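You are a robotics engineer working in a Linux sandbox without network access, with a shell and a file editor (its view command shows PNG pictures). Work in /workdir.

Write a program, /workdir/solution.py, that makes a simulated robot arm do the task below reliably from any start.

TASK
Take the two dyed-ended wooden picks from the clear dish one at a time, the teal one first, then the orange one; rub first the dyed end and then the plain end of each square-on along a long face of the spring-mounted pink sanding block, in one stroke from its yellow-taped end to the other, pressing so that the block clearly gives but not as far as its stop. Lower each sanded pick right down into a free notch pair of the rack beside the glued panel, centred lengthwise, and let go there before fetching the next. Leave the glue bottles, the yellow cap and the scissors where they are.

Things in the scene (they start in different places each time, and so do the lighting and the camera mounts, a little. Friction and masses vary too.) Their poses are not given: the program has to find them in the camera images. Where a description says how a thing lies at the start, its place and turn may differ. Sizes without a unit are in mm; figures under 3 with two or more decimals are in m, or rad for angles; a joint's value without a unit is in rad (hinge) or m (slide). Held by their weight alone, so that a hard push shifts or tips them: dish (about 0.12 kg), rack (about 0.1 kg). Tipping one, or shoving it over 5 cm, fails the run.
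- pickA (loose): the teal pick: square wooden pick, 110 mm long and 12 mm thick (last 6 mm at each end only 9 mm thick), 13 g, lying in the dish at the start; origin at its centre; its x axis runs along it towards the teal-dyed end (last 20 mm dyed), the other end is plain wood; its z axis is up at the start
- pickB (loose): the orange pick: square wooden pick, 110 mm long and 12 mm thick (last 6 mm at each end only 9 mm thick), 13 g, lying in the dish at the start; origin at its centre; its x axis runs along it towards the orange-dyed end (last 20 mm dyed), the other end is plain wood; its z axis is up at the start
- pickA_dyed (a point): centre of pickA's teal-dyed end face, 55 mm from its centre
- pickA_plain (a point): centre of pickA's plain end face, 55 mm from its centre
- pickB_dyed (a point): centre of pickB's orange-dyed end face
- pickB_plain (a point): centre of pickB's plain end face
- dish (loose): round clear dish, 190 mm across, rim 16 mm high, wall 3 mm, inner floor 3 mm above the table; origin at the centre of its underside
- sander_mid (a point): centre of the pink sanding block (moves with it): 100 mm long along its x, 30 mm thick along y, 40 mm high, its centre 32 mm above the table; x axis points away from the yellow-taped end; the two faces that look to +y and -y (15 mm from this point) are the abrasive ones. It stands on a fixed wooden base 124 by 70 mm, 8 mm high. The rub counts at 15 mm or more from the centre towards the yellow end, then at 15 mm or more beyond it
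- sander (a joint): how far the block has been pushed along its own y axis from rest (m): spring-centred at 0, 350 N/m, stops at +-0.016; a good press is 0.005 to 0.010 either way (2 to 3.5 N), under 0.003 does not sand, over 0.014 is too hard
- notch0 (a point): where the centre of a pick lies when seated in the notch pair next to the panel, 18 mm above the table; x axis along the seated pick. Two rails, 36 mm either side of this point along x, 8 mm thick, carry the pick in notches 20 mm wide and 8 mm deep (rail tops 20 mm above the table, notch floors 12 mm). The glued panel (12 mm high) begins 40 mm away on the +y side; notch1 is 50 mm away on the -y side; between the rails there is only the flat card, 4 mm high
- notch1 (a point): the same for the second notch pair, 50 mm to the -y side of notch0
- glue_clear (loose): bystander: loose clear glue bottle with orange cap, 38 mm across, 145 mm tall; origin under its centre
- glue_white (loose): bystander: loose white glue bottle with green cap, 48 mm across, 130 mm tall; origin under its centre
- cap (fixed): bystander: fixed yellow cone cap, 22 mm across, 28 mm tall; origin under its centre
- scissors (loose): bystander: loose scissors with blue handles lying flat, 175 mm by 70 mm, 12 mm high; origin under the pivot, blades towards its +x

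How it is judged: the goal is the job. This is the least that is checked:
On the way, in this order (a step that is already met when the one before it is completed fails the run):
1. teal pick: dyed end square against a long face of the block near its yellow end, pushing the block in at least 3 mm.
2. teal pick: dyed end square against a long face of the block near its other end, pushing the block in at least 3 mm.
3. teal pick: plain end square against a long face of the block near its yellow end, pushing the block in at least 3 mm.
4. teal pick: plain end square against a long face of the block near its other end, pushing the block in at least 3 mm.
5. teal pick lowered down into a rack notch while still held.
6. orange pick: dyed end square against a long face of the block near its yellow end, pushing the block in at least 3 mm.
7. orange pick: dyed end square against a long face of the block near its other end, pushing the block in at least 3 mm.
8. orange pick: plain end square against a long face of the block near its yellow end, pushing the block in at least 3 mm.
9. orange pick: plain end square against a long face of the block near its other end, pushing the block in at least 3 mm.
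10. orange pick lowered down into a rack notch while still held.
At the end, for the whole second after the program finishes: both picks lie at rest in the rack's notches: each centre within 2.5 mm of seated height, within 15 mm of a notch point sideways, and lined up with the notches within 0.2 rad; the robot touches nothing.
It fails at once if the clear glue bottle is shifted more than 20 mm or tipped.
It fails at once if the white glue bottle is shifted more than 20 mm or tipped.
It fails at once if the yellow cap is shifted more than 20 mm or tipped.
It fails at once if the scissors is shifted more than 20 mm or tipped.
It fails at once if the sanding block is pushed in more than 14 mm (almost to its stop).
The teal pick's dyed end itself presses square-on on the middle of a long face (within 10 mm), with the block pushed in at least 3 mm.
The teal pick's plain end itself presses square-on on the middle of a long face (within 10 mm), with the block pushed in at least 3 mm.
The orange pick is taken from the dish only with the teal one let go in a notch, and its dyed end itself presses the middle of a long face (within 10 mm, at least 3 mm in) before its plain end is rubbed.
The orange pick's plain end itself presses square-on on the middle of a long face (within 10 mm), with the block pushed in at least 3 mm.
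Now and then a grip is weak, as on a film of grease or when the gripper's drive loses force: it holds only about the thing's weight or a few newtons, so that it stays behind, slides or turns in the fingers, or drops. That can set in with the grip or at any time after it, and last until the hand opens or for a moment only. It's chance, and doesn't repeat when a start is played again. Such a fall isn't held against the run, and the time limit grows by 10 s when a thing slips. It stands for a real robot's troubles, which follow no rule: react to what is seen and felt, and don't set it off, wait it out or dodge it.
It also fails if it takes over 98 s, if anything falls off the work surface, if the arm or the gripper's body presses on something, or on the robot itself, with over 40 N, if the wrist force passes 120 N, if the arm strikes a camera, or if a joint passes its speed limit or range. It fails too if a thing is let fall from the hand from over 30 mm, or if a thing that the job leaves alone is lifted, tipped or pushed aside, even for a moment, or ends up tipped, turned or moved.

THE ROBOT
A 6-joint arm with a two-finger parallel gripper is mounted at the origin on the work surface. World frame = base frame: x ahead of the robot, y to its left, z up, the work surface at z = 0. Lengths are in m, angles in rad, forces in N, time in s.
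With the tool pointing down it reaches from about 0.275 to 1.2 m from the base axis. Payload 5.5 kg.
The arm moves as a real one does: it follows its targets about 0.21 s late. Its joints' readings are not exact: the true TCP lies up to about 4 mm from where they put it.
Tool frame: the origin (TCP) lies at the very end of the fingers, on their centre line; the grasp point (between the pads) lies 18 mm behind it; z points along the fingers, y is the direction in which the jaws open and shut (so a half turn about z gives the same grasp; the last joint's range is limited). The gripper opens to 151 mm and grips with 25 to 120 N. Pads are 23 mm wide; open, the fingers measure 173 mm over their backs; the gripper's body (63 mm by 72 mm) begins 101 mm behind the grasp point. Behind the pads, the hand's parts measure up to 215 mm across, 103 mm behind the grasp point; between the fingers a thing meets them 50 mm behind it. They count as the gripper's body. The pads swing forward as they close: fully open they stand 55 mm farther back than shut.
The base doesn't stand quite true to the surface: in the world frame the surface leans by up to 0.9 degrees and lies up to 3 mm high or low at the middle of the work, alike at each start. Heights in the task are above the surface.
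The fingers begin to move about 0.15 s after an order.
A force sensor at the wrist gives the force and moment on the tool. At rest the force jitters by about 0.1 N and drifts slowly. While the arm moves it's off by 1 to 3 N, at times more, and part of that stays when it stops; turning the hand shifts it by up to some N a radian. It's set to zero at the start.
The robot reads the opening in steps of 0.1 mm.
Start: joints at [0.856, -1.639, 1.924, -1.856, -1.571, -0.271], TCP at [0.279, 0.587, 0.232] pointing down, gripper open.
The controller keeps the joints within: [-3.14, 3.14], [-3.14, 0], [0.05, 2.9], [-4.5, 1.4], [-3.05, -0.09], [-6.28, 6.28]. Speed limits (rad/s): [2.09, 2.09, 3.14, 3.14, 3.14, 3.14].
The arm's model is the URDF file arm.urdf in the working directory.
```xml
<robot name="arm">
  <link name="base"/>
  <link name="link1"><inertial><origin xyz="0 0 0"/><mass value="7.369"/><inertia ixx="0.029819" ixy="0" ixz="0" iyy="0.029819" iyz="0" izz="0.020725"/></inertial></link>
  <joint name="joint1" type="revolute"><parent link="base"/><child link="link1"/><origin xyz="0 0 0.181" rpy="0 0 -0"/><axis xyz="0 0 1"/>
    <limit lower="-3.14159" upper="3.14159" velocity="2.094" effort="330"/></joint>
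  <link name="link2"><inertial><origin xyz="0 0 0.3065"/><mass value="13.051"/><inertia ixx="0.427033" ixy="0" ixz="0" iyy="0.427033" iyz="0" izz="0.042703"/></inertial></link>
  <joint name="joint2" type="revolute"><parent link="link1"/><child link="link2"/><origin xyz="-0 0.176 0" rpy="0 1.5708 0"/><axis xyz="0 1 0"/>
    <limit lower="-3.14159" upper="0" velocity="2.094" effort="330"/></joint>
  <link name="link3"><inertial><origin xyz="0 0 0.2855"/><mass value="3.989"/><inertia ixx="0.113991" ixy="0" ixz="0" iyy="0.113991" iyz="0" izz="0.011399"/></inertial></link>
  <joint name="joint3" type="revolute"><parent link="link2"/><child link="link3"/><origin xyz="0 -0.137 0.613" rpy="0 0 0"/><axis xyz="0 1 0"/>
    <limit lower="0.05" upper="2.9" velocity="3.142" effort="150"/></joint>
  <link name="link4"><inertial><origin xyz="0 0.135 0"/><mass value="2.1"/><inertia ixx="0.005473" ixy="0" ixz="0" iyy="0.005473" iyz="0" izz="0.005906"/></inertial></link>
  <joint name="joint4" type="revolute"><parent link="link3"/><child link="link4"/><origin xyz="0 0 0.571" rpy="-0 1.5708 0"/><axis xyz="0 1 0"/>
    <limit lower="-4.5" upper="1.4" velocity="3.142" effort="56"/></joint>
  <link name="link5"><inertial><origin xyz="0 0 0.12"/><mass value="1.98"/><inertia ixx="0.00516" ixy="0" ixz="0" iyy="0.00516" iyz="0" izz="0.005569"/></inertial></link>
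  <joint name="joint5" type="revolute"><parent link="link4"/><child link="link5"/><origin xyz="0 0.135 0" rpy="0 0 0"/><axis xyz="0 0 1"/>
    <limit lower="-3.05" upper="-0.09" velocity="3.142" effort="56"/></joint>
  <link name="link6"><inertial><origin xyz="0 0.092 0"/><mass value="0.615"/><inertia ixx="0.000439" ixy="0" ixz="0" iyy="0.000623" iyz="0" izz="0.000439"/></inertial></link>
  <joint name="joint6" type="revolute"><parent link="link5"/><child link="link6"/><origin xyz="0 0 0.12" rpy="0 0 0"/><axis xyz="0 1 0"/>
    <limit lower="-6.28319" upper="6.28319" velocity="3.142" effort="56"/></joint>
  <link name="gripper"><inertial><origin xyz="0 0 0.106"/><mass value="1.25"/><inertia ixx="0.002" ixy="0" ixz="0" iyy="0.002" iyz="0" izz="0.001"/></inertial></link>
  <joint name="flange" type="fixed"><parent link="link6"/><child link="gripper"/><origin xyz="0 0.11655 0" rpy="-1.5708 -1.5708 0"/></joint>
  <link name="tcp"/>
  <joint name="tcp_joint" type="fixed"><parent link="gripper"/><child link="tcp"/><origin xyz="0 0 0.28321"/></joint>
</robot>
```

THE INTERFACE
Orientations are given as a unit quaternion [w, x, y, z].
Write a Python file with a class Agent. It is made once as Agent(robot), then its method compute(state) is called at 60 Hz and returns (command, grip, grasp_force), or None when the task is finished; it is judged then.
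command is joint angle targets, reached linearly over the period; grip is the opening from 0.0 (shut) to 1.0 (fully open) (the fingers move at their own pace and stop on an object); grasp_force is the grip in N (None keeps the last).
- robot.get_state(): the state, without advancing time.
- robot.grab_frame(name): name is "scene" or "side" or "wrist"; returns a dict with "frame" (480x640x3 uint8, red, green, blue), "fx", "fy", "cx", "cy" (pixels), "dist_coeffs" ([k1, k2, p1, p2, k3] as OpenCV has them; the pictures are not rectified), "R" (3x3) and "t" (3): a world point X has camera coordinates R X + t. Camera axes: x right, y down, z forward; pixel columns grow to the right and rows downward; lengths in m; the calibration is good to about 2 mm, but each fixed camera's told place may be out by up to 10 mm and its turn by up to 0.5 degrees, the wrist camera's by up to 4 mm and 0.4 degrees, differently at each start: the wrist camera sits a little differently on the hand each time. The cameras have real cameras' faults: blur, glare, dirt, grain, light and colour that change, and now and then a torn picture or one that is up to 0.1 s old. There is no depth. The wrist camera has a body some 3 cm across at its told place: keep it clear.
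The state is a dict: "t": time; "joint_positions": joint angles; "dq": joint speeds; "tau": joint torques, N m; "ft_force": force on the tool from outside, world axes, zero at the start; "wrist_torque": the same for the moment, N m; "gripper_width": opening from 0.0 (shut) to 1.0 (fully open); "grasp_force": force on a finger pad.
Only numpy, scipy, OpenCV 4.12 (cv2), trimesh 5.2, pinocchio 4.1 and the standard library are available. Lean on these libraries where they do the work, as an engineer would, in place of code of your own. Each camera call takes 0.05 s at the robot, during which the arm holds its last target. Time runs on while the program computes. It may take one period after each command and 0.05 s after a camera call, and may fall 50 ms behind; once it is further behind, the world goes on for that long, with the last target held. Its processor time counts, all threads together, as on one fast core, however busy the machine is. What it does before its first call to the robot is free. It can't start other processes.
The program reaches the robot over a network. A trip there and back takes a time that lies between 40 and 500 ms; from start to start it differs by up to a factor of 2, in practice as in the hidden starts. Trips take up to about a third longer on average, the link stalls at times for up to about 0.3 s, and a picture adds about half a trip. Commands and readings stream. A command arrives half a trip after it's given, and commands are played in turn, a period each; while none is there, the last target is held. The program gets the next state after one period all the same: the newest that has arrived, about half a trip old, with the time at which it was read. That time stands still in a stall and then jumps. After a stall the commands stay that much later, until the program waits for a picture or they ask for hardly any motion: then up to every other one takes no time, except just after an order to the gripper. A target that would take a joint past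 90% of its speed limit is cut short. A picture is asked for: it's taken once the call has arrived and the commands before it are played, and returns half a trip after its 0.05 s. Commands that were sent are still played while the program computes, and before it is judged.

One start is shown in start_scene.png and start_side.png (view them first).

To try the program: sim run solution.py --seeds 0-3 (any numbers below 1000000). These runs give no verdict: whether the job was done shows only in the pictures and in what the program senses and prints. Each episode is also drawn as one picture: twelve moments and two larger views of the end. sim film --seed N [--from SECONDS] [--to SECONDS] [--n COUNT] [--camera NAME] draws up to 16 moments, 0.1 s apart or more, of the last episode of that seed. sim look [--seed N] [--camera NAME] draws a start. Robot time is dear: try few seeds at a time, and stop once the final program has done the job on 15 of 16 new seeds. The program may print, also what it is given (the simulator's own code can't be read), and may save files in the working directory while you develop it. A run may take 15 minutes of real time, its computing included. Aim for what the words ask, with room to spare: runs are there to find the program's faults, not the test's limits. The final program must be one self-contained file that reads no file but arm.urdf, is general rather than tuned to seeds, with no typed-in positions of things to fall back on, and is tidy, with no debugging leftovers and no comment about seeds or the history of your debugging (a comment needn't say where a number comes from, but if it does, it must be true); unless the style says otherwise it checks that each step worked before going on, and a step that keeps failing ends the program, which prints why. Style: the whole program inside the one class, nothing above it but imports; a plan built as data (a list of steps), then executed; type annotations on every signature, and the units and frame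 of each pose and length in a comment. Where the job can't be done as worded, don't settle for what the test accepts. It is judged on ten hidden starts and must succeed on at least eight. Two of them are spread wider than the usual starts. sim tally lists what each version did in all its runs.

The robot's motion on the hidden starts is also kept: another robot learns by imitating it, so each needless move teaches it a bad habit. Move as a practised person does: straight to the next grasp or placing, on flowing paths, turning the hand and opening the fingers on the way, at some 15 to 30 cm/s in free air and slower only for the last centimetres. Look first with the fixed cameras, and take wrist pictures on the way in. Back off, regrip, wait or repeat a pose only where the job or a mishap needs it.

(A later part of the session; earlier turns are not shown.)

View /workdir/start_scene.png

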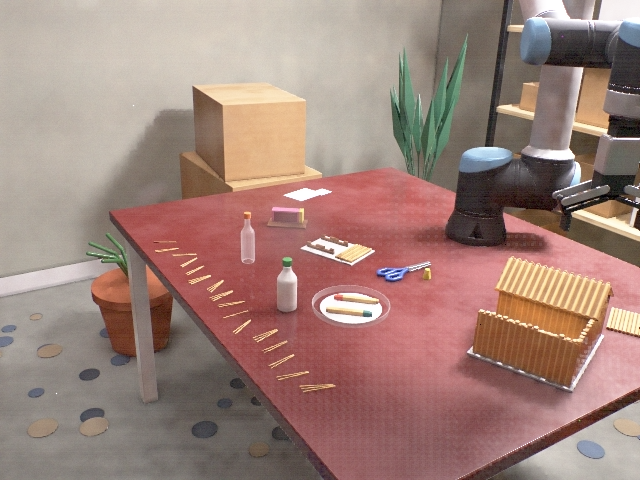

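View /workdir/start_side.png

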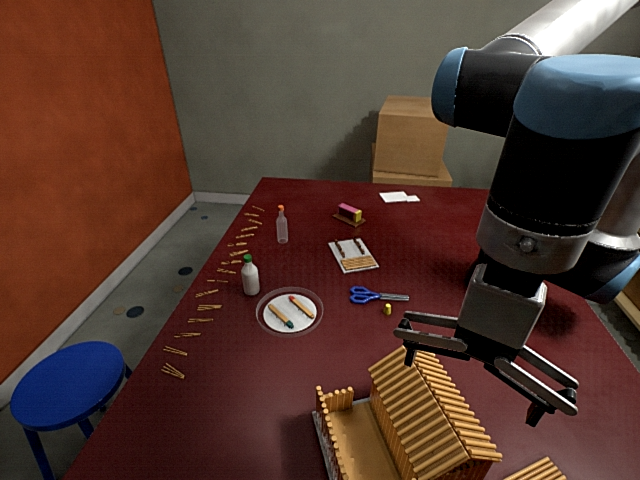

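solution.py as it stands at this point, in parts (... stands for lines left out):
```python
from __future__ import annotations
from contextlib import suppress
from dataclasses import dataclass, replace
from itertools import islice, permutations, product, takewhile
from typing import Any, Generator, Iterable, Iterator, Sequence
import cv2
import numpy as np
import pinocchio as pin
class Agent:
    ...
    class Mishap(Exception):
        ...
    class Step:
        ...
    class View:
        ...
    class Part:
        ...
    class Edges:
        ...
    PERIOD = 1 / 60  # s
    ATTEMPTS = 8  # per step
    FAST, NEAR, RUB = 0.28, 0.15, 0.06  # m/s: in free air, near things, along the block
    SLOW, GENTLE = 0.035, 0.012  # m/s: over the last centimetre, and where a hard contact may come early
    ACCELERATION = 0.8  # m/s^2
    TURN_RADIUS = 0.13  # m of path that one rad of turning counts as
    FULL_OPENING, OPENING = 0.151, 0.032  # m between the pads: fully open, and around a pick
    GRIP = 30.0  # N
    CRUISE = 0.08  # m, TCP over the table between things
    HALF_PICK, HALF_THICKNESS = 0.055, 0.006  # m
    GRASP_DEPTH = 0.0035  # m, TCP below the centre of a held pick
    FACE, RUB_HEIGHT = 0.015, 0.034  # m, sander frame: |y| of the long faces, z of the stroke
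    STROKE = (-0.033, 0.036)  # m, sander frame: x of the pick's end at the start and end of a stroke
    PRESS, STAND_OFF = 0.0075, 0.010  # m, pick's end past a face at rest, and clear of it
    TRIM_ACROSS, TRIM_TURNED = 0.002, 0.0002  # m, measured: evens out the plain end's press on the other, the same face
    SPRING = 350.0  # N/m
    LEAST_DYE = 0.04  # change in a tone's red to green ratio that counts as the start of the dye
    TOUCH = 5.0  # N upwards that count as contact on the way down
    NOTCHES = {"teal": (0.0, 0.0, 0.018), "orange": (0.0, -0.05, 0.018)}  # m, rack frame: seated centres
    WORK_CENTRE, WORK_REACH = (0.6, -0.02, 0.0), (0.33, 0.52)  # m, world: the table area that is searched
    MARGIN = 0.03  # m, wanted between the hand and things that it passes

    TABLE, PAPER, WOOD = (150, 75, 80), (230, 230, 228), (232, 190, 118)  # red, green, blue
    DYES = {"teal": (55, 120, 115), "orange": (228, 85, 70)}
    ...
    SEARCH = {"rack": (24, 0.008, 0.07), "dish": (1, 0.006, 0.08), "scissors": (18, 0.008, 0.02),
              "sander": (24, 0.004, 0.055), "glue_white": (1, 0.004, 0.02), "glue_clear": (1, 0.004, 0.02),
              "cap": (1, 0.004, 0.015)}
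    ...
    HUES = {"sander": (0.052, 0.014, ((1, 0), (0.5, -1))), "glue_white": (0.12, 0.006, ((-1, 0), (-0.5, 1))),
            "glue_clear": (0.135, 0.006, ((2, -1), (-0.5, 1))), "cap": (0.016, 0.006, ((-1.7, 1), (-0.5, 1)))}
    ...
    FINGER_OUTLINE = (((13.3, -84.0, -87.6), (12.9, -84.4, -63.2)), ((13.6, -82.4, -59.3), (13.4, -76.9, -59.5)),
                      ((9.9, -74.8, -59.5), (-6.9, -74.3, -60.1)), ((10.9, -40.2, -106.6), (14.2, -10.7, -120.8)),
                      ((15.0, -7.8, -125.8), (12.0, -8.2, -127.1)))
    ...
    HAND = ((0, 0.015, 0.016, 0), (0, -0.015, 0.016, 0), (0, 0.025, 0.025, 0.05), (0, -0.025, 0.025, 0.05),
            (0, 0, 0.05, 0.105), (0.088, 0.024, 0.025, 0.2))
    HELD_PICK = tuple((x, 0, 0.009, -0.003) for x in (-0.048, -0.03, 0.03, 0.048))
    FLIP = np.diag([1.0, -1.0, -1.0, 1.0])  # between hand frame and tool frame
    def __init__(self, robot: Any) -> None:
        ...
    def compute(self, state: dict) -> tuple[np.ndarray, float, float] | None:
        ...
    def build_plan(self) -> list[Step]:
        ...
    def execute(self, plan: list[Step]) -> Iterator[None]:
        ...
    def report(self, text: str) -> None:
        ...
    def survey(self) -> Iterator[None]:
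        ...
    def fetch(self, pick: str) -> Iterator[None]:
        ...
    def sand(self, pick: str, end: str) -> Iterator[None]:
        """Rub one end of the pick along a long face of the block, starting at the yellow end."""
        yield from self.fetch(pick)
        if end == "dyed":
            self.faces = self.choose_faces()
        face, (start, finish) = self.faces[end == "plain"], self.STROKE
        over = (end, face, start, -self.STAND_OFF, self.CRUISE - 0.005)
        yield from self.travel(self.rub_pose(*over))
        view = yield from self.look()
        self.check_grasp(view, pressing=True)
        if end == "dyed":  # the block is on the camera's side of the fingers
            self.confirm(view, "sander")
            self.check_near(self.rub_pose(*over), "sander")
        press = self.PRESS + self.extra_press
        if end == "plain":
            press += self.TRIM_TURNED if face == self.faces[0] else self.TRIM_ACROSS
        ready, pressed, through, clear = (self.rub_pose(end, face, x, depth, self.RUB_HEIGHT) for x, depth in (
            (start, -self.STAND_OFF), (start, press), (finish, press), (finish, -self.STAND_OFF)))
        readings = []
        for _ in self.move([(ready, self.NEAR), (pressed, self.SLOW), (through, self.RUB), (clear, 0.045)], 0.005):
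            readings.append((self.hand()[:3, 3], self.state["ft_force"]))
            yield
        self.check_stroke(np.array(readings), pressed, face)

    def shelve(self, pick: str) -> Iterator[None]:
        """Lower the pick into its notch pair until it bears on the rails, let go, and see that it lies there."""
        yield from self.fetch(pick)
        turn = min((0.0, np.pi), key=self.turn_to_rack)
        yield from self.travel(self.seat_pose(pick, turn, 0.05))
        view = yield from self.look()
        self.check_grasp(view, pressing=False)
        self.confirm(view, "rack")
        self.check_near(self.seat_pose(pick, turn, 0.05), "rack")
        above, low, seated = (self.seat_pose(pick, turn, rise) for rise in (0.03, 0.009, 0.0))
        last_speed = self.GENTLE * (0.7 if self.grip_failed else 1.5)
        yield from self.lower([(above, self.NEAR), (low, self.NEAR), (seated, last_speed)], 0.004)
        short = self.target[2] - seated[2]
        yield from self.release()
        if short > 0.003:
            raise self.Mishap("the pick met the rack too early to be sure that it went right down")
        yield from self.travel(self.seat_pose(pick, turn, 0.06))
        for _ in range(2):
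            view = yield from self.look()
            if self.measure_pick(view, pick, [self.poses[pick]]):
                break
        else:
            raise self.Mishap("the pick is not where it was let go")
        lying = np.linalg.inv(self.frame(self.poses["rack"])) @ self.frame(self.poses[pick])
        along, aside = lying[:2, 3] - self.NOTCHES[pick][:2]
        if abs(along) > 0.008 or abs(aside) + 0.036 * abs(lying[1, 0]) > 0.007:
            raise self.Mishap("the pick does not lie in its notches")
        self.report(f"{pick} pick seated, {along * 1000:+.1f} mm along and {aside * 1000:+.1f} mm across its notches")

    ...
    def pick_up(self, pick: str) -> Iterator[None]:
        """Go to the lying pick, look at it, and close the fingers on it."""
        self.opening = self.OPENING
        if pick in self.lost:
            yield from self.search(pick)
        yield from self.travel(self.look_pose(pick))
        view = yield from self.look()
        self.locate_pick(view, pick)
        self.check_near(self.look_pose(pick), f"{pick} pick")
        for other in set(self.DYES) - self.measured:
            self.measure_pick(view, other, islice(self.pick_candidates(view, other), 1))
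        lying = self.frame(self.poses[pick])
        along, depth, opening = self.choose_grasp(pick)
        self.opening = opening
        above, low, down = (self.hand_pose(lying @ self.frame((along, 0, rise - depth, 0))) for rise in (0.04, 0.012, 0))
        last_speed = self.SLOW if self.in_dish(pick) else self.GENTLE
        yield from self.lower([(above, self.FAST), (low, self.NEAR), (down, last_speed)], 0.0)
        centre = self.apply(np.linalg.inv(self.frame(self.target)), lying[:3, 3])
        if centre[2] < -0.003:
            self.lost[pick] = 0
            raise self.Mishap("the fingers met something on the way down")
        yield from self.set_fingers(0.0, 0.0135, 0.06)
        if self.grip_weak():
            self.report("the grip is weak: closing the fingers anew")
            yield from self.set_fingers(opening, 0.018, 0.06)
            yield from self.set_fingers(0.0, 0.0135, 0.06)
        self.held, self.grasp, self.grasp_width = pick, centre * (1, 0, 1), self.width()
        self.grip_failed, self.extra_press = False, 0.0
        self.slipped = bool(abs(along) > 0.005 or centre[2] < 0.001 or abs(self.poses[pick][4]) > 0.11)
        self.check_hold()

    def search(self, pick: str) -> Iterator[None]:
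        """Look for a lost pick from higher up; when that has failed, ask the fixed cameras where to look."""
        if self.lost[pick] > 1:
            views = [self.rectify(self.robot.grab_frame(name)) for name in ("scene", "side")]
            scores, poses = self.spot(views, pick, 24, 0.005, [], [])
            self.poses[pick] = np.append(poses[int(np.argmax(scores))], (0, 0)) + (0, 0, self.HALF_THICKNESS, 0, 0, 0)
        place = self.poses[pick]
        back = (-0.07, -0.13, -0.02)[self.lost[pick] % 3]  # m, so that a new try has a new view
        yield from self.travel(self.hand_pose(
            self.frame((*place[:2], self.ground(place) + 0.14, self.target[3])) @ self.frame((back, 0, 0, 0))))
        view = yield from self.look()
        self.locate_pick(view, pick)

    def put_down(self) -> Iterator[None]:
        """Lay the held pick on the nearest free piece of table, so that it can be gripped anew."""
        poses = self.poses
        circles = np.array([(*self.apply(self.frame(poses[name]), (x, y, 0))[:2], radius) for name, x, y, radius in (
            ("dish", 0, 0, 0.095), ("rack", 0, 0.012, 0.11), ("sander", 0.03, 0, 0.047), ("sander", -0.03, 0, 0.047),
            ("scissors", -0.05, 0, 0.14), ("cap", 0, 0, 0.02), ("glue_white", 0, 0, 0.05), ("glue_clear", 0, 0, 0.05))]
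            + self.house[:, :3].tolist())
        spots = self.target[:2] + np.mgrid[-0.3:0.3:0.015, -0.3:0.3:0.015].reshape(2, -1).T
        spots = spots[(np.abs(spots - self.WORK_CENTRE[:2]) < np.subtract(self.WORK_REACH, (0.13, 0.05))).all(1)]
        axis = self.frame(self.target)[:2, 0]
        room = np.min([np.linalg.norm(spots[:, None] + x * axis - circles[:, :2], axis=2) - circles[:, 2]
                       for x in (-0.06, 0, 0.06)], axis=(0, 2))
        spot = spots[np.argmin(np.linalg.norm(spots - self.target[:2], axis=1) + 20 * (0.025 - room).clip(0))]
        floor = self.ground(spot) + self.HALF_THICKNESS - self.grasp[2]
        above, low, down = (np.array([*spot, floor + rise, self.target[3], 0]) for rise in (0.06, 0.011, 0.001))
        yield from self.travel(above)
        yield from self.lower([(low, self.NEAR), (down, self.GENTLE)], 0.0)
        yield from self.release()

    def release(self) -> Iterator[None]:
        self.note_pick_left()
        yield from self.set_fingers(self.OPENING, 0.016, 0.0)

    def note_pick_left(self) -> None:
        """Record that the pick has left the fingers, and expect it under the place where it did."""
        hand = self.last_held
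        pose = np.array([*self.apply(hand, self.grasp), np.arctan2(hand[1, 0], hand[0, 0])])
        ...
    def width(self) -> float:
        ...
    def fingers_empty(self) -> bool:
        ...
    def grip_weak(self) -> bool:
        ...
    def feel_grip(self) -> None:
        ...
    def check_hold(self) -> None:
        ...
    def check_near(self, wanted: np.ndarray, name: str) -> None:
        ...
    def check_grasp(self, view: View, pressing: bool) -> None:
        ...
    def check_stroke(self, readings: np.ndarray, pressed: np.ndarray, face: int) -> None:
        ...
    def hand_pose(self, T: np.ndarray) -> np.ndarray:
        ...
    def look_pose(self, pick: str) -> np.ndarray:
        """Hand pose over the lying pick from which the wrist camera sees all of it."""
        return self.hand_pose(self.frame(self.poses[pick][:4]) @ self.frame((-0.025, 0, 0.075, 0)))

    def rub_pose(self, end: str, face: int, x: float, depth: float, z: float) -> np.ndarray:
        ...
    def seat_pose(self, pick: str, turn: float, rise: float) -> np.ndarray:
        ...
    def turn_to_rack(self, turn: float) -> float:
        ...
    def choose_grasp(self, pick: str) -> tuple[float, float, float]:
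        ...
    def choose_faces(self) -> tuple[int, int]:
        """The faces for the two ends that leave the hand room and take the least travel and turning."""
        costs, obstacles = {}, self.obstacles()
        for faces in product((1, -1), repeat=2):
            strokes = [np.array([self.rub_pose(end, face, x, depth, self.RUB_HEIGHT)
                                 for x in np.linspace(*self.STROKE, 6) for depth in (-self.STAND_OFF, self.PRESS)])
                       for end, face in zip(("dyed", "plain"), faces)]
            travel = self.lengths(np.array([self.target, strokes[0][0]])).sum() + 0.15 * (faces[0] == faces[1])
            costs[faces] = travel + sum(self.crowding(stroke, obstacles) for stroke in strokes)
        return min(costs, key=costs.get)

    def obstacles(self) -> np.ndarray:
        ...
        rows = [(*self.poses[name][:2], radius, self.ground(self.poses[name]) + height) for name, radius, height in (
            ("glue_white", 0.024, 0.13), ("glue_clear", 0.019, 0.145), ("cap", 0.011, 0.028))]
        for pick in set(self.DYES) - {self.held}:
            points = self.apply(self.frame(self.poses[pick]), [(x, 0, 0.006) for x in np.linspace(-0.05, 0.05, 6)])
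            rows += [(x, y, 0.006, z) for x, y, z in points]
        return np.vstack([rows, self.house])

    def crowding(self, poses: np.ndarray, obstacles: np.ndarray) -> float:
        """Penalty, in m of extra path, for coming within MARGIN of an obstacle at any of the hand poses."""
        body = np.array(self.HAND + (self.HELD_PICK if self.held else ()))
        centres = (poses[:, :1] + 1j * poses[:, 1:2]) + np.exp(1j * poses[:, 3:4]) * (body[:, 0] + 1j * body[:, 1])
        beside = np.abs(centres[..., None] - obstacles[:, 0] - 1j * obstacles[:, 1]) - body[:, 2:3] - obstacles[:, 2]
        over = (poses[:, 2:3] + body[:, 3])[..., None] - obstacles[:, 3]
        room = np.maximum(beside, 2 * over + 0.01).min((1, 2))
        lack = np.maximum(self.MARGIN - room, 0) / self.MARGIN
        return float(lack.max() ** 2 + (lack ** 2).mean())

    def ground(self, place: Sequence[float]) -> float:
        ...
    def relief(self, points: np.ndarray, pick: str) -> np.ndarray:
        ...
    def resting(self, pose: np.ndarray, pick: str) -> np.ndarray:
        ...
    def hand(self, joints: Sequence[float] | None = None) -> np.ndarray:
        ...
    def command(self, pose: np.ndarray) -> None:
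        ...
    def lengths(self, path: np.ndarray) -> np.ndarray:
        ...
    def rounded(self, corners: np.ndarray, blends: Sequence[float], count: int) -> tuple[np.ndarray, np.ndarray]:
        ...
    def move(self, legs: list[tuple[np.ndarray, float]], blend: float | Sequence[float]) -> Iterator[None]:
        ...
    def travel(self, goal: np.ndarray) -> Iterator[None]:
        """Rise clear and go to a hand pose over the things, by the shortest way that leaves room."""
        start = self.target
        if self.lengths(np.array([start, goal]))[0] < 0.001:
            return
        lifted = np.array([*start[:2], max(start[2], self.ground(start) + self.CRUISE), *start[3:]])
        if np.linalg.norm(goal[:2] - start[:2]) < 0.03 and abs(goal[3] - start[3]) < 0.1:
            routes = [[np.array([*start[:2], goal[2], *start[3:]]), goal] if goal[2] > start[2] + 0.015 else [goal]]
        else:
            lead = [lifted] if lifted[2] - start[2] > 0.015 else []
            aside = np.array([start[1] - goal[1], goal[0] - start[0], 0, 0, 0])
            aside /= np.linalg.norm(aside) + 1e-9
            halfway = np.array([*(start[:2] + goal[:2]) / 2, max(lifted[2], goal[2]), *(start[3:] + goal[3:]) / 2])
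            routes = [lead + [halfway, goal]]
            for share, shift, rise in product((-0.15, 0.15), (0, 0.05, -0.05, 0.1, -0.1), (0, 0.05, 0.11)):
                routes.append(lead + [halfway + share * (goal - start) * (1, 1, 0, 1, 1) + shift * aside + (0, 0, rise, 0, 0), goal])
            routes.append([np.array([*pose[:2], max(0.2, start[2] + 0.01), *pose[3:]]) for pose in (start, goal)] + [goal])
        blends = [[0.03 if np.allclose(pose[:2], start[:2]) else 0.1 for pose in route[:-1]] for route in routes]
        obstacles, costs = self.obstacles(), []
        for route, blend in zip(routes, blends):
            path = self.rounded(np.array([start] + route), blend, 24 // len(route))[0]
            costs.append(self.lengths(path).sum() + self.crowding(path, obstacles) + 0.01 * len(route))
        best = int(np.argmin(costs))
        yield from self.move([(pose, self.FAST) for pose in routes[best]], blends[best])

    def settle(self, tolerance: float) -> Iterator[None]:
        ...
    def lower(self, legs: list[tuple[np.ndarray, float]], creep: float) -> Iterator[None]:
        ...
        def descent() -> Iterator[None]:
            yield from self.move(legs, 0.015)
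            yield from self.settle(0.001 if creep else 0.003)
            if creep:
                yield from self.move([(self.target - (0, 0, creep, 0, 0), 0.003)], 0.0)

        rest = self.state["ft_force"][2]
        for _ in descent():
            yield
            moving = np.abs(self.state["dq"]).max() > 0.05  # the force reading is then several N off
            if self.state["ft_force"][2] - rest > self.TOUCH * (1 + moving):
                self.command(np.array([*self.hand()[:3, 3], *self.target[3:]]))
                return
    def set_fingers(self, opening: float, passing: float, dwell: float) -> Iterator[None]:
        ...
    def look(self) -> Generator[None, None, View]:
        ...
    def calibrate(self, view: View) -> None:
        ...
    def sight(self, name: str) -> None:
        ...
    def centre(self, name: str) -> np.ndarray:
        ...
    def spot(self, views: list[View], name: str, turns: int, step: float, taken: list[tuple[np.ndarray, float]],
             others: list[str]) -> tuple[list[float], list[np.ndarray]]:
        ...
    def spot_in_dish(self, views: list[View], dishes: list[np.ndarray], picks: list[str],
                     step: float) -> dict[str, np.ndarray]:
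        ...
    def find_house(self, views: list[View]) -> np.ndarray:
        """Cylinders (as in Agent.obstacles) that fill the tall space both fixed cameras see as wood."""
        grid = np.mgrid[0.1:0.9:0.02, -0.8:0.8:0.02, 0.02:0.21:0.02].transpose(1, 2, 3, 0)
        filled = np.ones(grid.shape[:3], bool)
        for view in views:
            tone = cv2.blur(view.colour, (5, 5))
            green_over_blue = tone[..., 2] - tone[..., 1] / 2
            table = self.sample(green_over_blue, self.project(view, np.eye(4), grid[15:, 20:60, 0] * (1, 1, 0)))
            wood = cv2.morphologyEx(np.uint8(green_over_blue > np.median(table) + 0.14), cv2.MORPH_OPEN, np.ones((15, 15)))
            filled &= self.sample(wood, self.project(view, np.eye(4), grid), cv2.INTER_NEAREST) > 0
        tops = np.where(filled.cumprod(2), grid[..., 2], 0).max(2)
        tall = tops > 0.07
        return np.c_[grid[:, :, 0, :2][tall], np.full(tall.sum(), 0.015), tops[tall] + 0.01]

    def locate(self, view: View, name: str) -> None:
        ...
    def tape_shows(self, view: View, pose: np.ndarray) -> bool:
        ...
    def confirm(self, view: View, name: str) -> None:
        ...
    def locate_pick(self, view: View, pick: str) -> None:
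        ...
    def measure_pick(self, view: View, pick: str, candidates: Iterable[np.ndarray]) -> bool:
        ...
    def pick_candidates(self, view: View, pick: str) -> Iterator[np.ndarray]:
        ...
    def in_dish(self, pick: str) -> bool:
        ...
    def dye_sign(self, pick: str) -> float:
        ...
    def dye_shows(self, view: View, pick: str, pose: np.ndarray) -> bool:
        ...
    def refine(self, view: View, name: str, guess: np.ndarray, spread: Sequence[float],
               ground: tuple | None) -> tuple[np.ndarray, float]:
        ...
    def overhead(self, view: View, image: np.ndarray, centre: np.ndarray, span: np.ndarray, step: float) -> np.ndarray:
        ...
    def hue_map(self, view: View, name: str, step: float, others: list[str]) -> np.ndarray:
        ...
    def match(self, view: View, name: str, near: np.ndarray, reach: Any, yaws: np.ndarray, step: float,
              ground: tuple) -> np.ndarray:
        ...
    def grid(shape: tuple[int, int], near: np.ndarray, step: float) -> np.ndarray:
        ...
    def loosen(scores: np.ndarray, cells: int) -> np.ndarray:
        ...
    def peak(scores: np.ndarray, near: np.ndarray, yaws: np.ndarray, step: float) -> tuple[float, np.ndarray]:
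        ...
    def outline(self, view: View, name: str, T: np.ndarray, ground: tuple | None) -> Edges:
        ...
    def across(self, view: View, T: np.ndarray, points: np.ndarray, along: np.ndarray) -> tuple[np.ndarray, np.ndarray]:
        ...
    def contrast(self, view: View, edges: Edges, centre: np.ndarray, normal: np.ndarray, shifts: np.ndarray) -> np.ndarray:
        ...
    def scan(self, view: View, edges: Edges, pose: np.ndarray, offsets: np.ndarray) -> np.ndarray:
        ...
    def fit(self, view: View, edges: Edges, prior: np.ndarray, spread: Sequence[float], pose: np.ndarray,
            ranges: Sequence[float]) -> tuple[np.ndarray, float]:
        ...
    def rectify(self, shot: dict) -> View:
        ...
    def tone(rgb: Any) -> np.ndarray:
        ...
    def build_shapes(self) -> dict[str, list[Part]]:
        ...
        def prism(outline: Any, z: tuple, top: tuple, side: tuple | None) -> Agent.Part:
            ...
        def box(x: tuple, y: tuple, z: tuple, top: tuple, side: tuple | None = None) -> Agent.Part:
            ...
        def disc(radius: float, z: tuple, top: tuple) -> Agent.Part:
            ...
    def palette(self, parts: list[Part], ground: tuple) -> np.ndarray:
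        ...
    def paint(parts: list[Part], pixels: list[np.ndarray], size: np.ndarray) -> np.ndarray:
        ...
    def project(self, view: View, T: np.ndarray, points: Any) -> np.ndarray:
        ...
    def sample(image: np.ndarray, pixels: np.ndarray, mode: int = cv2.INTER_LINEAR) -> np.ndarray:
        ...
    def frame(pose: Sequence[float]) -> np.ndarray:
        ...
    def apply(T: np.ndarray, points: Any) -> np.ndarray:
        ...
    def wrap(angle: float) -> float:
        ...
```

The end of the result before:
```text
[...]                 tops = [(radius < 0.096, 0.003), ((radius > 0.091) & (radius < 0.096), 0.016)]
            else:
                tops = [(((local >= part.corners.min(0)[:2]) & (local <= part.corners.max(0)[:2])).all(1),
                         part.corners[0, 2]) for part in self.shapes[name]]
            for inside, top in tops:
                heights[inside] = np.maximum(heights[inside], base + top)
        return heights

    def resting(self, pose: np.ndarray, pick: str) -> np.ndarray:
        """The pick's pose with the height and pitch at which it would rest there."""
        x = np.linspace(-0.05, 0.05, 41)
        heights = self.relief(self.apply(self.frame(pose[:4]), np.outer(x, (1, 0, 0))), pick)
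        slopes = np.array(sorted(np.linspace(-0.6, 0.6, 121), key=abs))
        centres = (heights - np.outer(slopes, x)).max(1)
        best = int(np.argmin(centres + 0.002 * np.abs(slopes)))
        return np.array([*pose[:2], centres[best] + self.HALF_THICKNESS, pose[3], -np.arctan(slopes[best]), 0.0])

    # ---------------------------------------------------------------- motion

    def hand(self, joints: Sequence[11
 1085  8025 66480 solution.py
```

```bash
cd /workdir; python - <<'E'
s=open('solution.py').read()
def R(a,b):
    global s
    assert s.count(a)==1,a
    s=s.replace(a,b)
def SEC(a,b,new):
    global s
    i=s.index(a); j=s.index(b,i); s=s[:i]+new+s[j:]
R("    TRIM_ACROSS, TRIM_TURNED = 0.002, 0.0002  # m, measured: evens out the plain end's press on the other, the same face\n",
"""    # m, added for the plain end on the opposite face or, after a half turn, on the same one; measured so
    # that the block gives as far as for the dyed end.
    TRIM_ACROSS, TRIM_TURNED = 0.002, 0.0002
""")
R("""        over = (end, face, start, -self.STAND_OFF, self.CRUISE - 0.005)
""","""        over = (end, face, start, -self.STAND_OFF, self.CRUISE - 0.005)  # arguments of Agent.rub_pose
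""")
R("        readings = []\n","        readings = []  # TCP (m) and force (N), world\n")
R("for rise in (0.03, 0.009, 0.0))\n","for rise in (0.03, 0.009, 0.0))  # m over the seat\n")
R("""        short = self.target[2] - seated[2]
""","""        short = self.target[2] - seated[2]  # m
""")
R("""        if short > 0.003:
            raise self.Mishap("the pick met the rack too early to be sure that it went right down")""","""        if abs(short) > 0.003:
            raise self.Mishap("the notch floors were not felt where they should be")""")
R("- self.NOTCHES[pick][:2]\n","- self.NOTCHES[pick][:2]  # m, rack frame\n")
SEC("        above, low, down = (self.hand_pose(lying","        if centre[2] < -0.003",'''        # Outside the dish less is known of what is around the pick. Rises in m, pick frame.
        rises, last_speed = ((0.04, 0.012, 0), self.SLOW) if self.in_dish(pick) else ((0.06, 0.012, 0), self.GENTLE)
        above, low, down = (self.hand_pose(lying @ self.frame((along, 0, rise - depth, 0))) for rise in rises)
        yield from self.lower([(above, self.FAST), (low, self.NEAR), (down, last_speed)], 0.0)
        centre = self.apply(np.linalg.inv(self.frame(self.target)), lying[:3, 3])  # m, hand frame
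''')
R("# m, so that a new try has a new view","# m, hand frame: each try has a new view")
SEC("        poses = self.poses\n        circles","        spots = self.target",'''        footprints = (  # circles: x, y, radius in m, the thing's frame
            ("dish", 0, 0, 0.095), ("rack", 0, 0.012, 0.11), ("sander", 0.03, 0, 0.047), ("sander", -0.03, 0, 0.047),
            ("scissors", -0.05, 0, 0.14), ("cap", 0, 0, 0.02), ("glue_white", 0, 0, 0.05), ("glue_clear", 0, 0, 0.05))
        circles = np.array([(*self.apply(self.frame(self.poses[name]), (x, y, 0))[:2], radius)
                            for name, x, y, radius in footprints] + self.house[:, :3].tolist())  # m, world
''')
R(".reshape(2, -1).T\n        spots",".reshape(2, -1).T  # m, world\n        spots")
R("- self.grasp[2]\n        above","- self.grasp[2]  # m, world: TCP with the pick on the table\n        above")
R("""    def release(self) -> Iterator[None]:
""","""    def release(self) -> Iterator[None]:
        \"\"\"Open the fingers until they are clear of the pick.\"\"\"
""")
R('''        """Hand pose over the lying pick from which the wrist camera sees all of it."""
        return self.hand_pose(self.frame(self.poses[pick][:4]) @ self.frame((-0.025, 0, 0.075, 0)))''','''        """Hand pose over the lying pick from which the wrist camera sees all of it."""
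        offset = (-0.025, 0, 0.075, 0)  # m, pick frame
        return self.hand_pose(self.frame(self.poses[pick][:4]) @ self.frame(offset))''')
R("            costs[faces] = travel + sum(self.crowding(stroke, obstacles) for stroke in strokes)","            costs[faces] = travel + 2 * sum(self.crowding(stroke, obstacles).max() for stroke in strokes)  # m of path")
R("0.15 * (faces[0] == faces[1])","0.2 * (faces[0] == faces[1])")
R('''obstacles: np.ndarray) -> float:
        """Penalty, in m of extra path, for coming within MARGIN of an obstacle at any of the hand poses."""''','''obstacles: np.ndarray) -> np.ndarray:
        """For each hand pose: 0 with MARGIN to spare from the obstacles, 1 touching one, more inside it."""''')
R("""        lack = np.maximum(self.MARGIN - room, 0) / self.MARGIN
        return float(lack.max() ** 2 + (lack ** 2).mean())""","""        return (1 - room / self.MARGIN).clip(0) ** 2""")
R("""            costs.append(self.lengths(path).sum() + self.crowding(path, obstacles) + 0.01 * len(route))""","""            crowding = self.crowding(path, obstacles)
            costs.append(self.lengths(path) @ (1 + 3 * crowding[1:]) + crowding.max() + 0.01 * len(route))  # m""")
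R("""            if self.state["ft_force"][2] - rest > self.TOUCH * (1 + moving):
                self.command(np.array([*self.hand()[:3, 3], *self.target[3:]]))
""","""            if self.state["ft_force"][2] - rest > self.TOUCH * (1 + moving) or self.fingers_empty():
                self.command(np.array([*self.hand()[:3, 3], *self.target[3:]]))
                self.check_hold()
""")
R("""        grid = np.mgrid[0.1:0.9:0.02, -0.8:0.8:0.02, 0.02:0.21:0.02].transpose(1, 2, 3, 0)
""","""        grid = np.mgrid[0.1:0.9:0.02, -0.8:0.8:0.02, 0.02:0.21:0.02].transpose(1, 2, 3, 0)  # m, world
        table_top = self.grid((30, 20), np.array(self.WORK_CENTRE), 0.02)
""")
R("grid[15:, 20:60, 0] * (1, 1, 0)","table_top")
R("""            wood = cv2.morphologyEx(np.uint8(green_over_blue > np.median(table) + 0.14), cv2.MORPH_OPEN, np.ones((15, 15)))
""","""            wood = np.uint8(green_over_blue > np.median(table) + 0.14)
            wood = cv2.morphologyEx(wood, cv2.MORPH_OPEN, np.ones((15, 15)))
""")
open('solution.py','w').write(s)
E
awk 'length>120{print FNR": "$0}' solution.py; sed -n '/# -* motion/,/# -* template/p' solution.py
```

```text
564:                 routes.append(lead + [halfway + share * (goal - start) * (1, 1, 0, 1, 1) + shift * aside + (0, 0, rise, 0, 0), goal])
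565:             routes.append([np.array([*pose[:2], max(0.2, start[2] + 0.01), *pose[3:]]) for pose in (start, goal)] + [goal])
683:                 both = sum(self.loosen(self.match(view, name, guess, 0.03, yaws, 0.005, self.TABLE), 2) for view in views)
701:                 layers = self.match(replace(view, clear=view.clear & paper), pick, dish[:3] + rise, 0.054, yaws, step, self.PAPER)
806:         scores = np.maximum(*(self.match(view, pick, near, 0.12, yaws, 0.003, ground) for ground in (self.TABLE, self.PAPER)))
823:         """Whether the end of a pick at that pose differs from its wood as its own dye does, and from its surroundings."""
839:             pose, share = self.fit(view, self.outline(view, name, self.frame(pose), ground), guess, spread, pose, ranges)
956:     def contrast(self, view: View, edges: Edges, centre: np.ndarray, normal: np.ndarray, shifts: np.ndarray) -> np.ndarray:
1043:             "scissors": [box((-10, 90), (-8, 8), (0, 4), (170, 170, 175)), box((-80, -20), (-30, 30), (0, 12), (85, 90, 180))],
    # ---------------------------------------------------------------- motion

    def hand(self, joints: Sequence[float] | None = None) -> np.ndarray:
        """The hand frame (4x4, m, world) at those joint angles, or else at the ones last read."""
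        joints = np.array(self.state["joint_positions"] if joints is None else joints)
        pin.framesForwardKinematics(self.model, self.data, joints)
        return self.data.oMf[self.tcp].homogeneous @ self.FLIP

    def command(self, pose: np.ndarray) -> None:
        """Aim the joints at a hand pose close to the last one."""
        goal = self.frame(pose) @ self.FLIP
        for _ in range(2):
            error = pin.log6(np.linalg.inv(self.hand(self.joints) @ self.FLIP) @ goal).vector
            jacobian = pin.computeFrameJacobian(self.model, self.data, self.joints, self.tcp)
            self.joints = self.joints + np.linalg.solve(jacobian, error)
        self.target = np.array(pose)

    def lengths(self, path: np.ndarray) -> np.ndarray:
        """Lengths (m) between successive hand poses, turning included."""
        return np.linalg.norm(np.diff(path, axis=0) * (1, 1, 1, self.TURN_RADIUS, 0.3), axis=1)

    def rounded(self, corners: np.ndarray, blends: Sequence[float], count: int) -> tuple[np.ndarray, np.ndarray]:
        """Hand poses along the corners, each cut over its blend (m), count to a piece; the leg each lies on."""
        legs, u = np.maximum(self.lengths(corners), 1e-9), np.linspace(0, 1, count + 1)[1:, None]
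        path, leg = [corners[:1]], [0]
        for i in range(1, len(corners) - 1):
            before, after = (corners[i] + (corners[j] - corners[i]) * min(blends[i - 1] / legs[min(i, j)], 0.49)
                             for j in (i - 1, i + 1))
            path += [path[-1][-1] * (1 - u) + before * u,
                     before * (1 - u) ** 2 + corners[i] * 2 * u * (1 - u) + after * u ** 2]
            leg += [i - 1] * (count + count // 2) + [i] * (count - count // 2)
        path.append(path[-1][-1] * (1 - u) + corners[-1] * u)
        return np.vstack(path), np.array(leg + [len(legs) - 1] * count)

    def move(self, legs: list[tuple[np.ndarray, float]], blend: float | Sequence[float]) -> Iterator[None]:
        """Run through (hand pose, m/s on the way there) without stopping, cutting corners over blend m."""
        corners = np.array([self.target] + [pose for pose, _ in legs])
        path, leg = self.rounded(corners, np.broadcast_to(blend, len(legs) - 1), 60)
        steps = np.maximum(self.lengths(path), 1e-9)
        heading = np.diff(path[:, :3], axis=0) / steps[:, None]
        bend = np.linalg.norm(np.diff(heading, axis=0), axis=1) * 2 / (steps[1:] + steps[:-1])
        limit = np.array([speed for _, speed in legs])[leg] ** 2
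        limit = np.minimum(limit, np.pad(1.5 * self.ACCELERATION / (bend + 1e-9), 1))
        gain = 2 * self.ACCELERATION * np.append(0, np.cumsum(steps))
        speed = np.sqrt(np.minimum(np.minimum.accumulate(limit - gain) + gain,
                                   np.minimum.accumulate((limit + gain)[::-1])[::-1] - gain).clip(0))
        times = np.append(0, np.cumsum(2 * steps / (speed[1:] + speed[:-1] + 1e-9)))
        t, pace = 0.0, 1.0
        while t < times[-1] and pace > 0:
            t += pace * self.PERIOD
            self.command(np.array([np.interp(t, times, column) for column in path.T]))
            yield
            if self.fingers_empty():
                pace -= 0.1
        self.check_hold()

    def travel(self, goal: np.ndarray) -> Iterator[None]:
        """Rise clear and go to a hand pose over the things, by the shortest way that leaves room."""
        start = self.target
        if self.lengths(np.array([start, goal]))[0] < 0.001:
            return
        lifted = np.array([*start[:2], max(start[2], self.ground(start) + self.CRUISE), *start[3:]])
        if np.linalg.norm(goal[:2] - start[:2]) < 0.03 and abs(goal[3] - start[3]) < 0.1:
            routes = [[np.array([*start[:2], goal[2], *start[3:]]), goal] if goal[2] > start[2] + 0.015 else [goal]]
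        else:
            lead = [lifted] if lifted[2] - start[2] > 0.015 else []
            aside = np.array([start[1] - goal[1], goal[0] - start[0], 0, 0, 0])
            aside /= np.linalg.norm(aside) + 1e-9
            halfway = np.array([*(start[:2] + goal[:2]) / 2, max(lifted[2], goal[2]), *(start[3:] + goal[3:]) / 2])
            routes = [lead + [halfway, goal]]
            for share, shift, rise in product((-0.15, 0.15), (0, 0.05, -0.05, 0.1, -0.1), (0, 0.05, 0.11)):
                routes.append(lead + [halfway + share * (goal - start) * (1, 1, 0, 1, 1) + shift * aside + (0, 0, rise, 0, 0), goal])
            routes.append([np.array([*pose[:2], max(0.2, start[2] + 0.01), *pose[3:]]) for pose in (start, goal)] + [goal])
        blends = [[0.03 if np.allclose(pose[:2], start[:2]) else 0.1 for pose in route[:-1]] for route in routes]
        obstacles, costs = self.obstacles(), []
        for route, blend in zip(routes, blends):
            path = self.rounded(np.array([start] + route), blend, 24 // len(route))[0]
            crowding = self.crowding(path, obstacles)
            costs.append(self.lengths(path) @ (1 + 3 * crowding[1:]) + crowding.max() + 0.01 * len(route))  # m
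        best = int(np.argmin(costs))
        yield from self.move([(pose, self.FAST) for pose in routes[best]], blends[best])

    def settle(self, tolerance: float) -> Iterator[None]:
        """Wait, a second at most, until the hand is within tolerance (m) of its target."""
        for _ in range(60):
            ends = [self.apply(T, [(0.1, 0, 0), (-0.1, 0, 0)]) for T in (self.hand(), self.frame(self.target))]
            if np.linalg.norm(ends[0] - ends[1], axis=1).max() < tolerance:
                return
            yield
            self.check_hold()

    def lower(self, legs: list[tuple[np.ndarray, float]], creep: float) -> Iterator[None]:
        """Go down as Agent.move does, then creep m more; on contact, stay where the hand met it."""
        def descent() -> Iterator[None]:
            yield from self.move(legs, 0.015)
            yield from self.settle(0.001 if creep else 0.003)
            if creep:
                yield from self.move([(self.target - (0, 0, creep, 0, 0), 0.003)], 0.0)

        rest = self.state["ft_force"][2]
        for _ in descent():
            yield
            moving = np.abs(self.state["dq"]).max() > 0.05  # the force reading is then several N off
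            if self.state["ft_force"][2] - rest > self.TOUCH * (1 + moving) or self.fingers_empty():
                self.command(np.array([*self.hand()[:3, 3], *self.target[3:]]))
                self.check_hold()
                return

    def set_fingers(self, opening: float, passing: float, dwell: float) -> Iterator[None]:
        """Order an opening (m); wait, 1.5 s at most, until the pads pass a width (m), and dwell s more."""
        self.opening = opening
        until = self.state["t"] + 1.5
        while self.state["t"] < until:
            yield
            if (self.width() - passing) * (opening - passing) > 0:
                until = min(until, self.state["t"] + dwell)

    # ---------------------------------------------------------------- finding things

    def look(self) -> Generator[None, None, View]:
        """Take a wrist picture once the hand is still; returns its View, the hand masked out."""
        yield from self.settle(0.002)
        view = self.rectify(self.robot.grab_frame("wrist"))
        view.T = self.mount_error @ view.T
        gap = self.width() / 2
        for side in (1, -1):
            for x, y, z in (((-0.013, 0.015), (gap - 0.002, gap + 0.013), (-0.001, 0.05)),  # m, hand frame: finger
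                            ((-0.02, 0.022), (gap + 0.004, gap + 0.03), (0.055, 0.13)),  # its links
                            ((-0.03, 0.024), (0, 0.04), (0.125, 0.19))):  # the body
                corners = np.array(list(product(x, y, z))) * (1, side, 1)
                pixels = self.project(replace(view, T=self.mount_error @ self.mount), np.eye(4), corners)
                cv2.fillConvexPoly(view.clear, cv2.convexHull(np.int32(pixels)), 0)
        return view

    def calibrate(self, view: View) -> None:
        """Find how the wrist camera really sits from the outline of the fully open fingers."""
        self.mount = view.T @ self.hand()
        points, along = [], []
        for side in (1, -1):
            for a, b in np.array(self.FINGER_OUTLINE) * (1, side, 1) / 1000:
                count = int(np.linalg.norm(b - a) / 0.0015) + 1
                points += list(np.linspace(a, b, count))
                along += [side * (b - a) / np.linalg.norm(b - a)] * count
        told = self.mount @ self.FLIP
        edges = self.Edges(self.apply(told, points), np.array(along) @ told[:3, :3].T,
                           np.tile((-1.0, -0.6, -0.4), (len(points), 1)))
        view = replace(view, T=np.eye(4))
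        start = self.scan(view, edges, np.zeros(6), np.mgrid[-5:6, -5:6, -5:6].reshape(3, -1).T / 1000)
        error, share = self.fit(view, edges, np.zeros(6), [0.002] * 6, start, (4, 2, 2))
        if share < 0.45:
            raise self.Mishap("the wrist camera does not show the fingers")
        self.mount_error = self.frame(error)

    def sight(self, name: str) -> None:
        """Place a thing, and with the dish the picks, from the fixed cameras' pictures of the start."""
        turns, step, radius = self.SEARCH[name]
        earlier = list(takewhile(name.__ne__, self.SEARCH))
        taken = [(self.centre(other), radius + self.SEARCH[other][2]) for other in earlier]
        taken += [(place, 0.08) for place in self.misses.get(name, [])]
        scores, sightings = self.spot(self.overview, name, turns, step, taken, earlier)
        self.poses[name] = np.append(np.average(sightings, 0, np.maximum(scores, 0.01) ** 2), (0, 0))
        if name == "dish":
            self.poses.update(self.spot_in_dish(self.overview, sightings, list(self.DYES), 0.003))

    def centre(self, name: str) -> np.ndarray:
        """The (x, y) in m, world, of the thing's bulk: for the scissors that is their handles."""
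        return self.apply(self.frame(self.poses[name]), (-0.05 * (name == "scissors"), 0, 0))[:2]

    def spot(self, views: list[View], name: str, turns: int, step: float, taken: list[tuple[np.ndarray, float]],
             others: list[str]) -> tuple[list[float], list[np.ndarray]]:
        """Score and pose of a thing in each fixed view, searched on a grid of step m.

        It is not in the taken circles (m, world), and hues that the others account for count less.
        """
        near, yaws = np.array(self.WORK_CENTRE), np.arange(turns) * 2 * np.pi / turns
        maps = [self.hue_map(view, name, step, others) if name in self.HUES
                else self.match(view, name, near, self.WORK_REACH, yaws, step, self.TABLE) for view in views]
        maps = [self.loosen(m, round(0.012 / step)).clip(0) for m in maps]
        scores = np.sqrt((maps[0] + 0.15) * (maps[1] + 0.15))
        grid = self.grid(scores.shape[1:], near, step)[..., :2]
        free = np.ones(scores.shape[1:])
        for centre, radius in taken:
            free[np.linalg.norm(grid - centre, axis=2) < radius] = 0
        merits, found = [], []
        for lead in [scores] * (2 if turns > 1 else 4) + (maps if name in self.HUES else []):
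            guess = self.peak(lead * free, near, yaws, step)[1]
            distance = np.linalg.norm(grid - guess[:2], axis=2)
            hint = scores[:, distance < step].max()
            free[distance < 0.04] = 0
            if turns > 1 and name in self.HUES:
                both = sum(self.loosen(self.match(view, name, guess, 0.03, yaws, 0.005, self.TABLE), 2) for view in views)
                guess = self.peak(both, guess, yaws, 0.005)[1]
            fine = guess[3] + (np.linspace(-0.2, 0.2, 7) if turns > 1 else np.zeros(1))
            hits = [self.peak(self.match(view, name, guess, 0.024, fine, 0.003, self.TABLE), guess, fine, 0.003)
                    for view in views]
            found.append(([score for score, _ in hits], [pose for _, pose in hits]))
            merits.append(0.5 * hint + sum(found[-1][0]))
        return found[int(np.argmax(merits))]

    def spot_in_dish(self, views: list[View], dishes: list[np.ndarray], picks: list[str],
                     step: float) -> dict[str, np.ndarray]:
        """Poses of picks lying apart on the dish's paper, given the dish's pose in each view; step in m."""
        yaws, rise, scores = np.arange(36) * np.pi / 18, np.array([0, 0, 0.009]), dict.fromkeys(picks, 0.0)
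        for view, dish in zip(views, dishes):
            paper = np.zeros_like(view.clear)
            rim = self.project(view, self.frame(dish), 0.94 * self.shapes["dish"][0].corners)
            cv2.fillConvexPoly(paper, cv2.convexHull(np.int32(rim.round())), 1)
            for pick in picks:
                layers = self.match(replace(view, clear=view.clear & paper), pick, dish[:3] + rise, 0.054, yaws, step, self.PAPER)
                scores[pick] += self.loosen(layers, 1)
        near, totals, choices = self.poses["dish"][:3] + rise, [], []
        for order in permutations(picks):
            free, total, poses = np.ones(scores[order[0]].shape[1:]), 0.0, {}
            for pick in order:
                score, pose = self.peak(scores[pick] * free, near, yaws, step)
                local = self.apply(np.linalg.inv(self.frame(pose)), self.grid(free.shape, near, step))
                free[np.abs(local[..., 1]) < 0.018] = 0
                total, poses[pick] = total + score, np.append(pose, (0, 0))
            totals.append(total)
            choices.append(poses)
        return choices[int(np.argmax(totals))]

    def find_house(self, views: list[View]) -> np.ndarray:
        """Cylinders (as in Agent.obstacles) that fill the tall space both fixed cameras see as wood."""
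        grid = np.mgrid[0.1:0.9:0.02, -0.8:0.8:0.02, 0.02:0.21:0.02].transpose(1, 2, 3, 0)  # m, world
        table_top = self.grid((30, 20), np.array(self.WORK_CENTRE), 0.02)
        filled = np.ones(grid.shape[:3], bool)
        for view in views:
            tone = cv2.blur(view.colour, (5, 5))
            green_over_blue = tone[..., 2] - tone[..., 1] / 2
            table = self.sample(green_over_blue, self.project(view, np.eye(4), table_top))
            wood = np.uint8(green_over_blue > np.median(table) + 0.14)
            wood = cv2.morphologyEx(wood, cv2.MORPH_OPEN, np.ones((15, 15)))
            filled &= self.sample(wood, self.project(view, np.eye(4), grid), cv2.INTER_NEAREST) > 0
        tops = np.where(filled.cumprod(2), grid[..., 2], 0).max(2)
        tall = tops > 0.07
        return np.c_[grid[:, :, 0, :2][tall], np.full(tall.sum(), 0.015), tops[tall] + 0.01]

    def locate(self, view: View, name: str) -> None:
        """Measure the dish, sander or rack in a wrist picture; if it does not show, an earlier measurement stands."""
        known = self.poses[name]
        near = np.array([*known[:2], self.ground(known)])
        close = np.linspace(-0.3, 0.3, 9)
        for reach, step, turns in ((0.04, 0.002, np.append(close, close + np.pi)),
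                                   (0.12, 0.003, np.arange(48) * np.pi / 24)):
            yaws = np.zeros(1) if name == "dish" else known[3] + turns
            pose = self.peak(self.match(view, name, near, reach, yaws, step, self.TABLE), near, yaws, step)[1]
            pose = np.append(pose, (0, 0))
            if name == "sander" and not self.tape_shows(view, pose):
                pose[3] += np.pi
            pose, share = self.refine(view, name, pose, (0.01, 0.01, 0.005, 0.1, 0.003, 0.003), self.TABLE)
            if share > 0.5:
                break
        else:
            if name in self.measured:
                return
            raise self.Mishap(f"the wrist camera does not show the {name}")
        if name == "dish" and name not in self.measured:
            for pick in set(self.DYES) - self.measured:
                self.poses[pick][:3] += pose[:3] - known[:3]
        self.poses[name] = pose
        self.measured.add(name)

    def tape_shows(self, view: View, pose: np.ndarray) -> bool:
        """Whether the sander at that pose is yellower at its taped end than at the other."""
        ends = [[(x, y, 0.052) for y in np.linspace(-0.008, 0.008, 9)] for x in (-0.044, 0.044)]  # m, sander frame
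        taped, other = self.sample(view.colour, self.project(view, self.frame(pose), ends))[..., 2].mean(1)
        return bool(taped > other)

    def confirm(self, view: View, name: str) -> None:
        """As Agent.locate, for a thing that should be right here; if twice it is not, take the next best sighting."""
        try:
            self.locate(view, name)
        except self.Mishap:
            self.misses.setdefault(name, []).append(self.poses[name][:2])
            if len(self.misses[name]) % 2 == 0:
                self.sight(name)
            raise

    def locate_pick(self, view: View, pick: str) -> None:
        """Measure a lying pick in a wrist picture, after whatever it may be lying on."""
        if self.in_dish(pick):
            self.confirm(view, "dish")
        else:
            for name in {"rack", "sander"} - self.measured:
                if np.linalg.norm(self.poses[name][:2] - self.poses[pick][:2]) < 0.14:
                    with suppress(self.Mishap):
                        self.locate(view, name)
        if not self.measure_pick(view, pick, self.pick_candidates(view, pick)):
            self.lost[pick] = self.lost.get(pick, -1) + 1
            raise self.Mishap(f"the wrist camera does not show the {pick} pick")

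    def measure_pick(self, view: View, pick: str, candidates: Iterable[np.ndarray]) -> bool:
        """Take the first candidate pose at which both the pick's edges and its own dye show; False if none does."""
        spread = (0.01, 0.01, 0.0003, 0.1, 0.003, 0.001)
        for pose in candidates:
            with suppress(self.Mishap):
                for _ in range(2):
                    pose, share = self.refine(view, pick, self.resting(pose, pick), spread, None)
                if share > 0.45 and self.dye_shows(view, pick, pose):
                    self.poses[pick] = pose
                    self.measured.add(pick)
                    self.lost.pop(pick, None)
                    return True
        return False

    def pick_candidates(self, view: View, pick: str) -> Iterator[np.ndarray]:
        """Poses at which the picture may show the lying pick, the likeliest first."""
        known = self.poses[pick]
        if pick not in self.lost:
            on_paper = self.in_dish(pick)
            yield self.spot_in_dish([view], [self.poses["dish"]], [pick], 0.002)[pick] if on_paper else known
        near, yaws = np.array([*known[:2], self.ground(known) + 0.012]), np.arange(48) * np.pi / 24
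        scores = np.maximum(*(self.match(view, pick, near, 0.12, yaws, 0.003, ground) for ground in (self.TABLE, self.PAPER)))
        for _ in range(6):
            pose = self.peak(scores, near, yaws, 0.003)[1]
            k, v, u = np.unravel_index(scores.argmax(), scores.shape)
            scores[np.arange(k - 3, k + 4) % len(yaws), max(v - 5, 0):v + 6, max(u - 5, 0):u + 6] = -1
            eye = np.linalg.inv(view.T)[:3, 3]
            pose[:3] = eye + (pose[:3] - eye) * (self.resting(pose, pick)[2] - eye[2]) / (pose[2] - eye[2])
            yield np.append(pose, (0, 0))

    def in_dish(self, pick: str) -> bool:
        return bool(np.linalg.norm(self.poses[pick][:2] - self.poses["dish"][:2]) < 0.08)

    def dye_sign(self, pick: str) -> float:
        """+1 if the pick's dye is redder than wood, else -1."""
        return float(np.sign(self.tone(self.DYES[pick])[1] - self.tone(self.WOOD)[1]))

    def dye_shows(self, view: View, pick: str, pose: np.ndarray) -> bool:
        """Whether the end of a pick at that pose differs from its wood as its own dye does, and from its surroundings."""
        places = ((0.042, 0), (0.027, 0), (0.043, 0.013), (0.043, -0.013), (0.063, 0))  # m, pick frame
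        patches = [[(x + dx, y + dy, self.HALF_THICKNESS) for dx in (-0.003, 0, 0.003) for dy in (-0.002, 0.002)]
                   for x, y in places]
        pixels = self.project(view, self.frame(pose), patches)
        dye, wood, *around = self.sample(view.colour, pixels).mean(1)
        apart = np.median(np.linalg.norm(around - dye, axis=1)) > 0.25 * np.linalg.norm(wood - dye)
        visible = self.sample(view.clear, pixels[:2], cv2.INTER_NEAREST).all()
        darker = dye[0] < wood[0]
        return bool(visible and apart and darker and self.dye_sign(pick) * (dye - wood)[1] > self.LEAST_DYE)

    def refine(self, view: View, name: str, guess: np.ndarray, spread: Sequence[float],
               ground: tuple | None) -> tuple[np.ndarray, float]:
        """Pose that lays the thing's edges on the picture, and the share of them that fit."""
        pose, share = guess, 0.0
        for ranges in ((5, 3), (2, 1.5)):
            pose, share = self.fit(view, self.outline(view, name, self.frame(pose), ground), guess, spread, pose, ranges)
        return pose, share

    # ---------------------------------------------------------------- template matching
```

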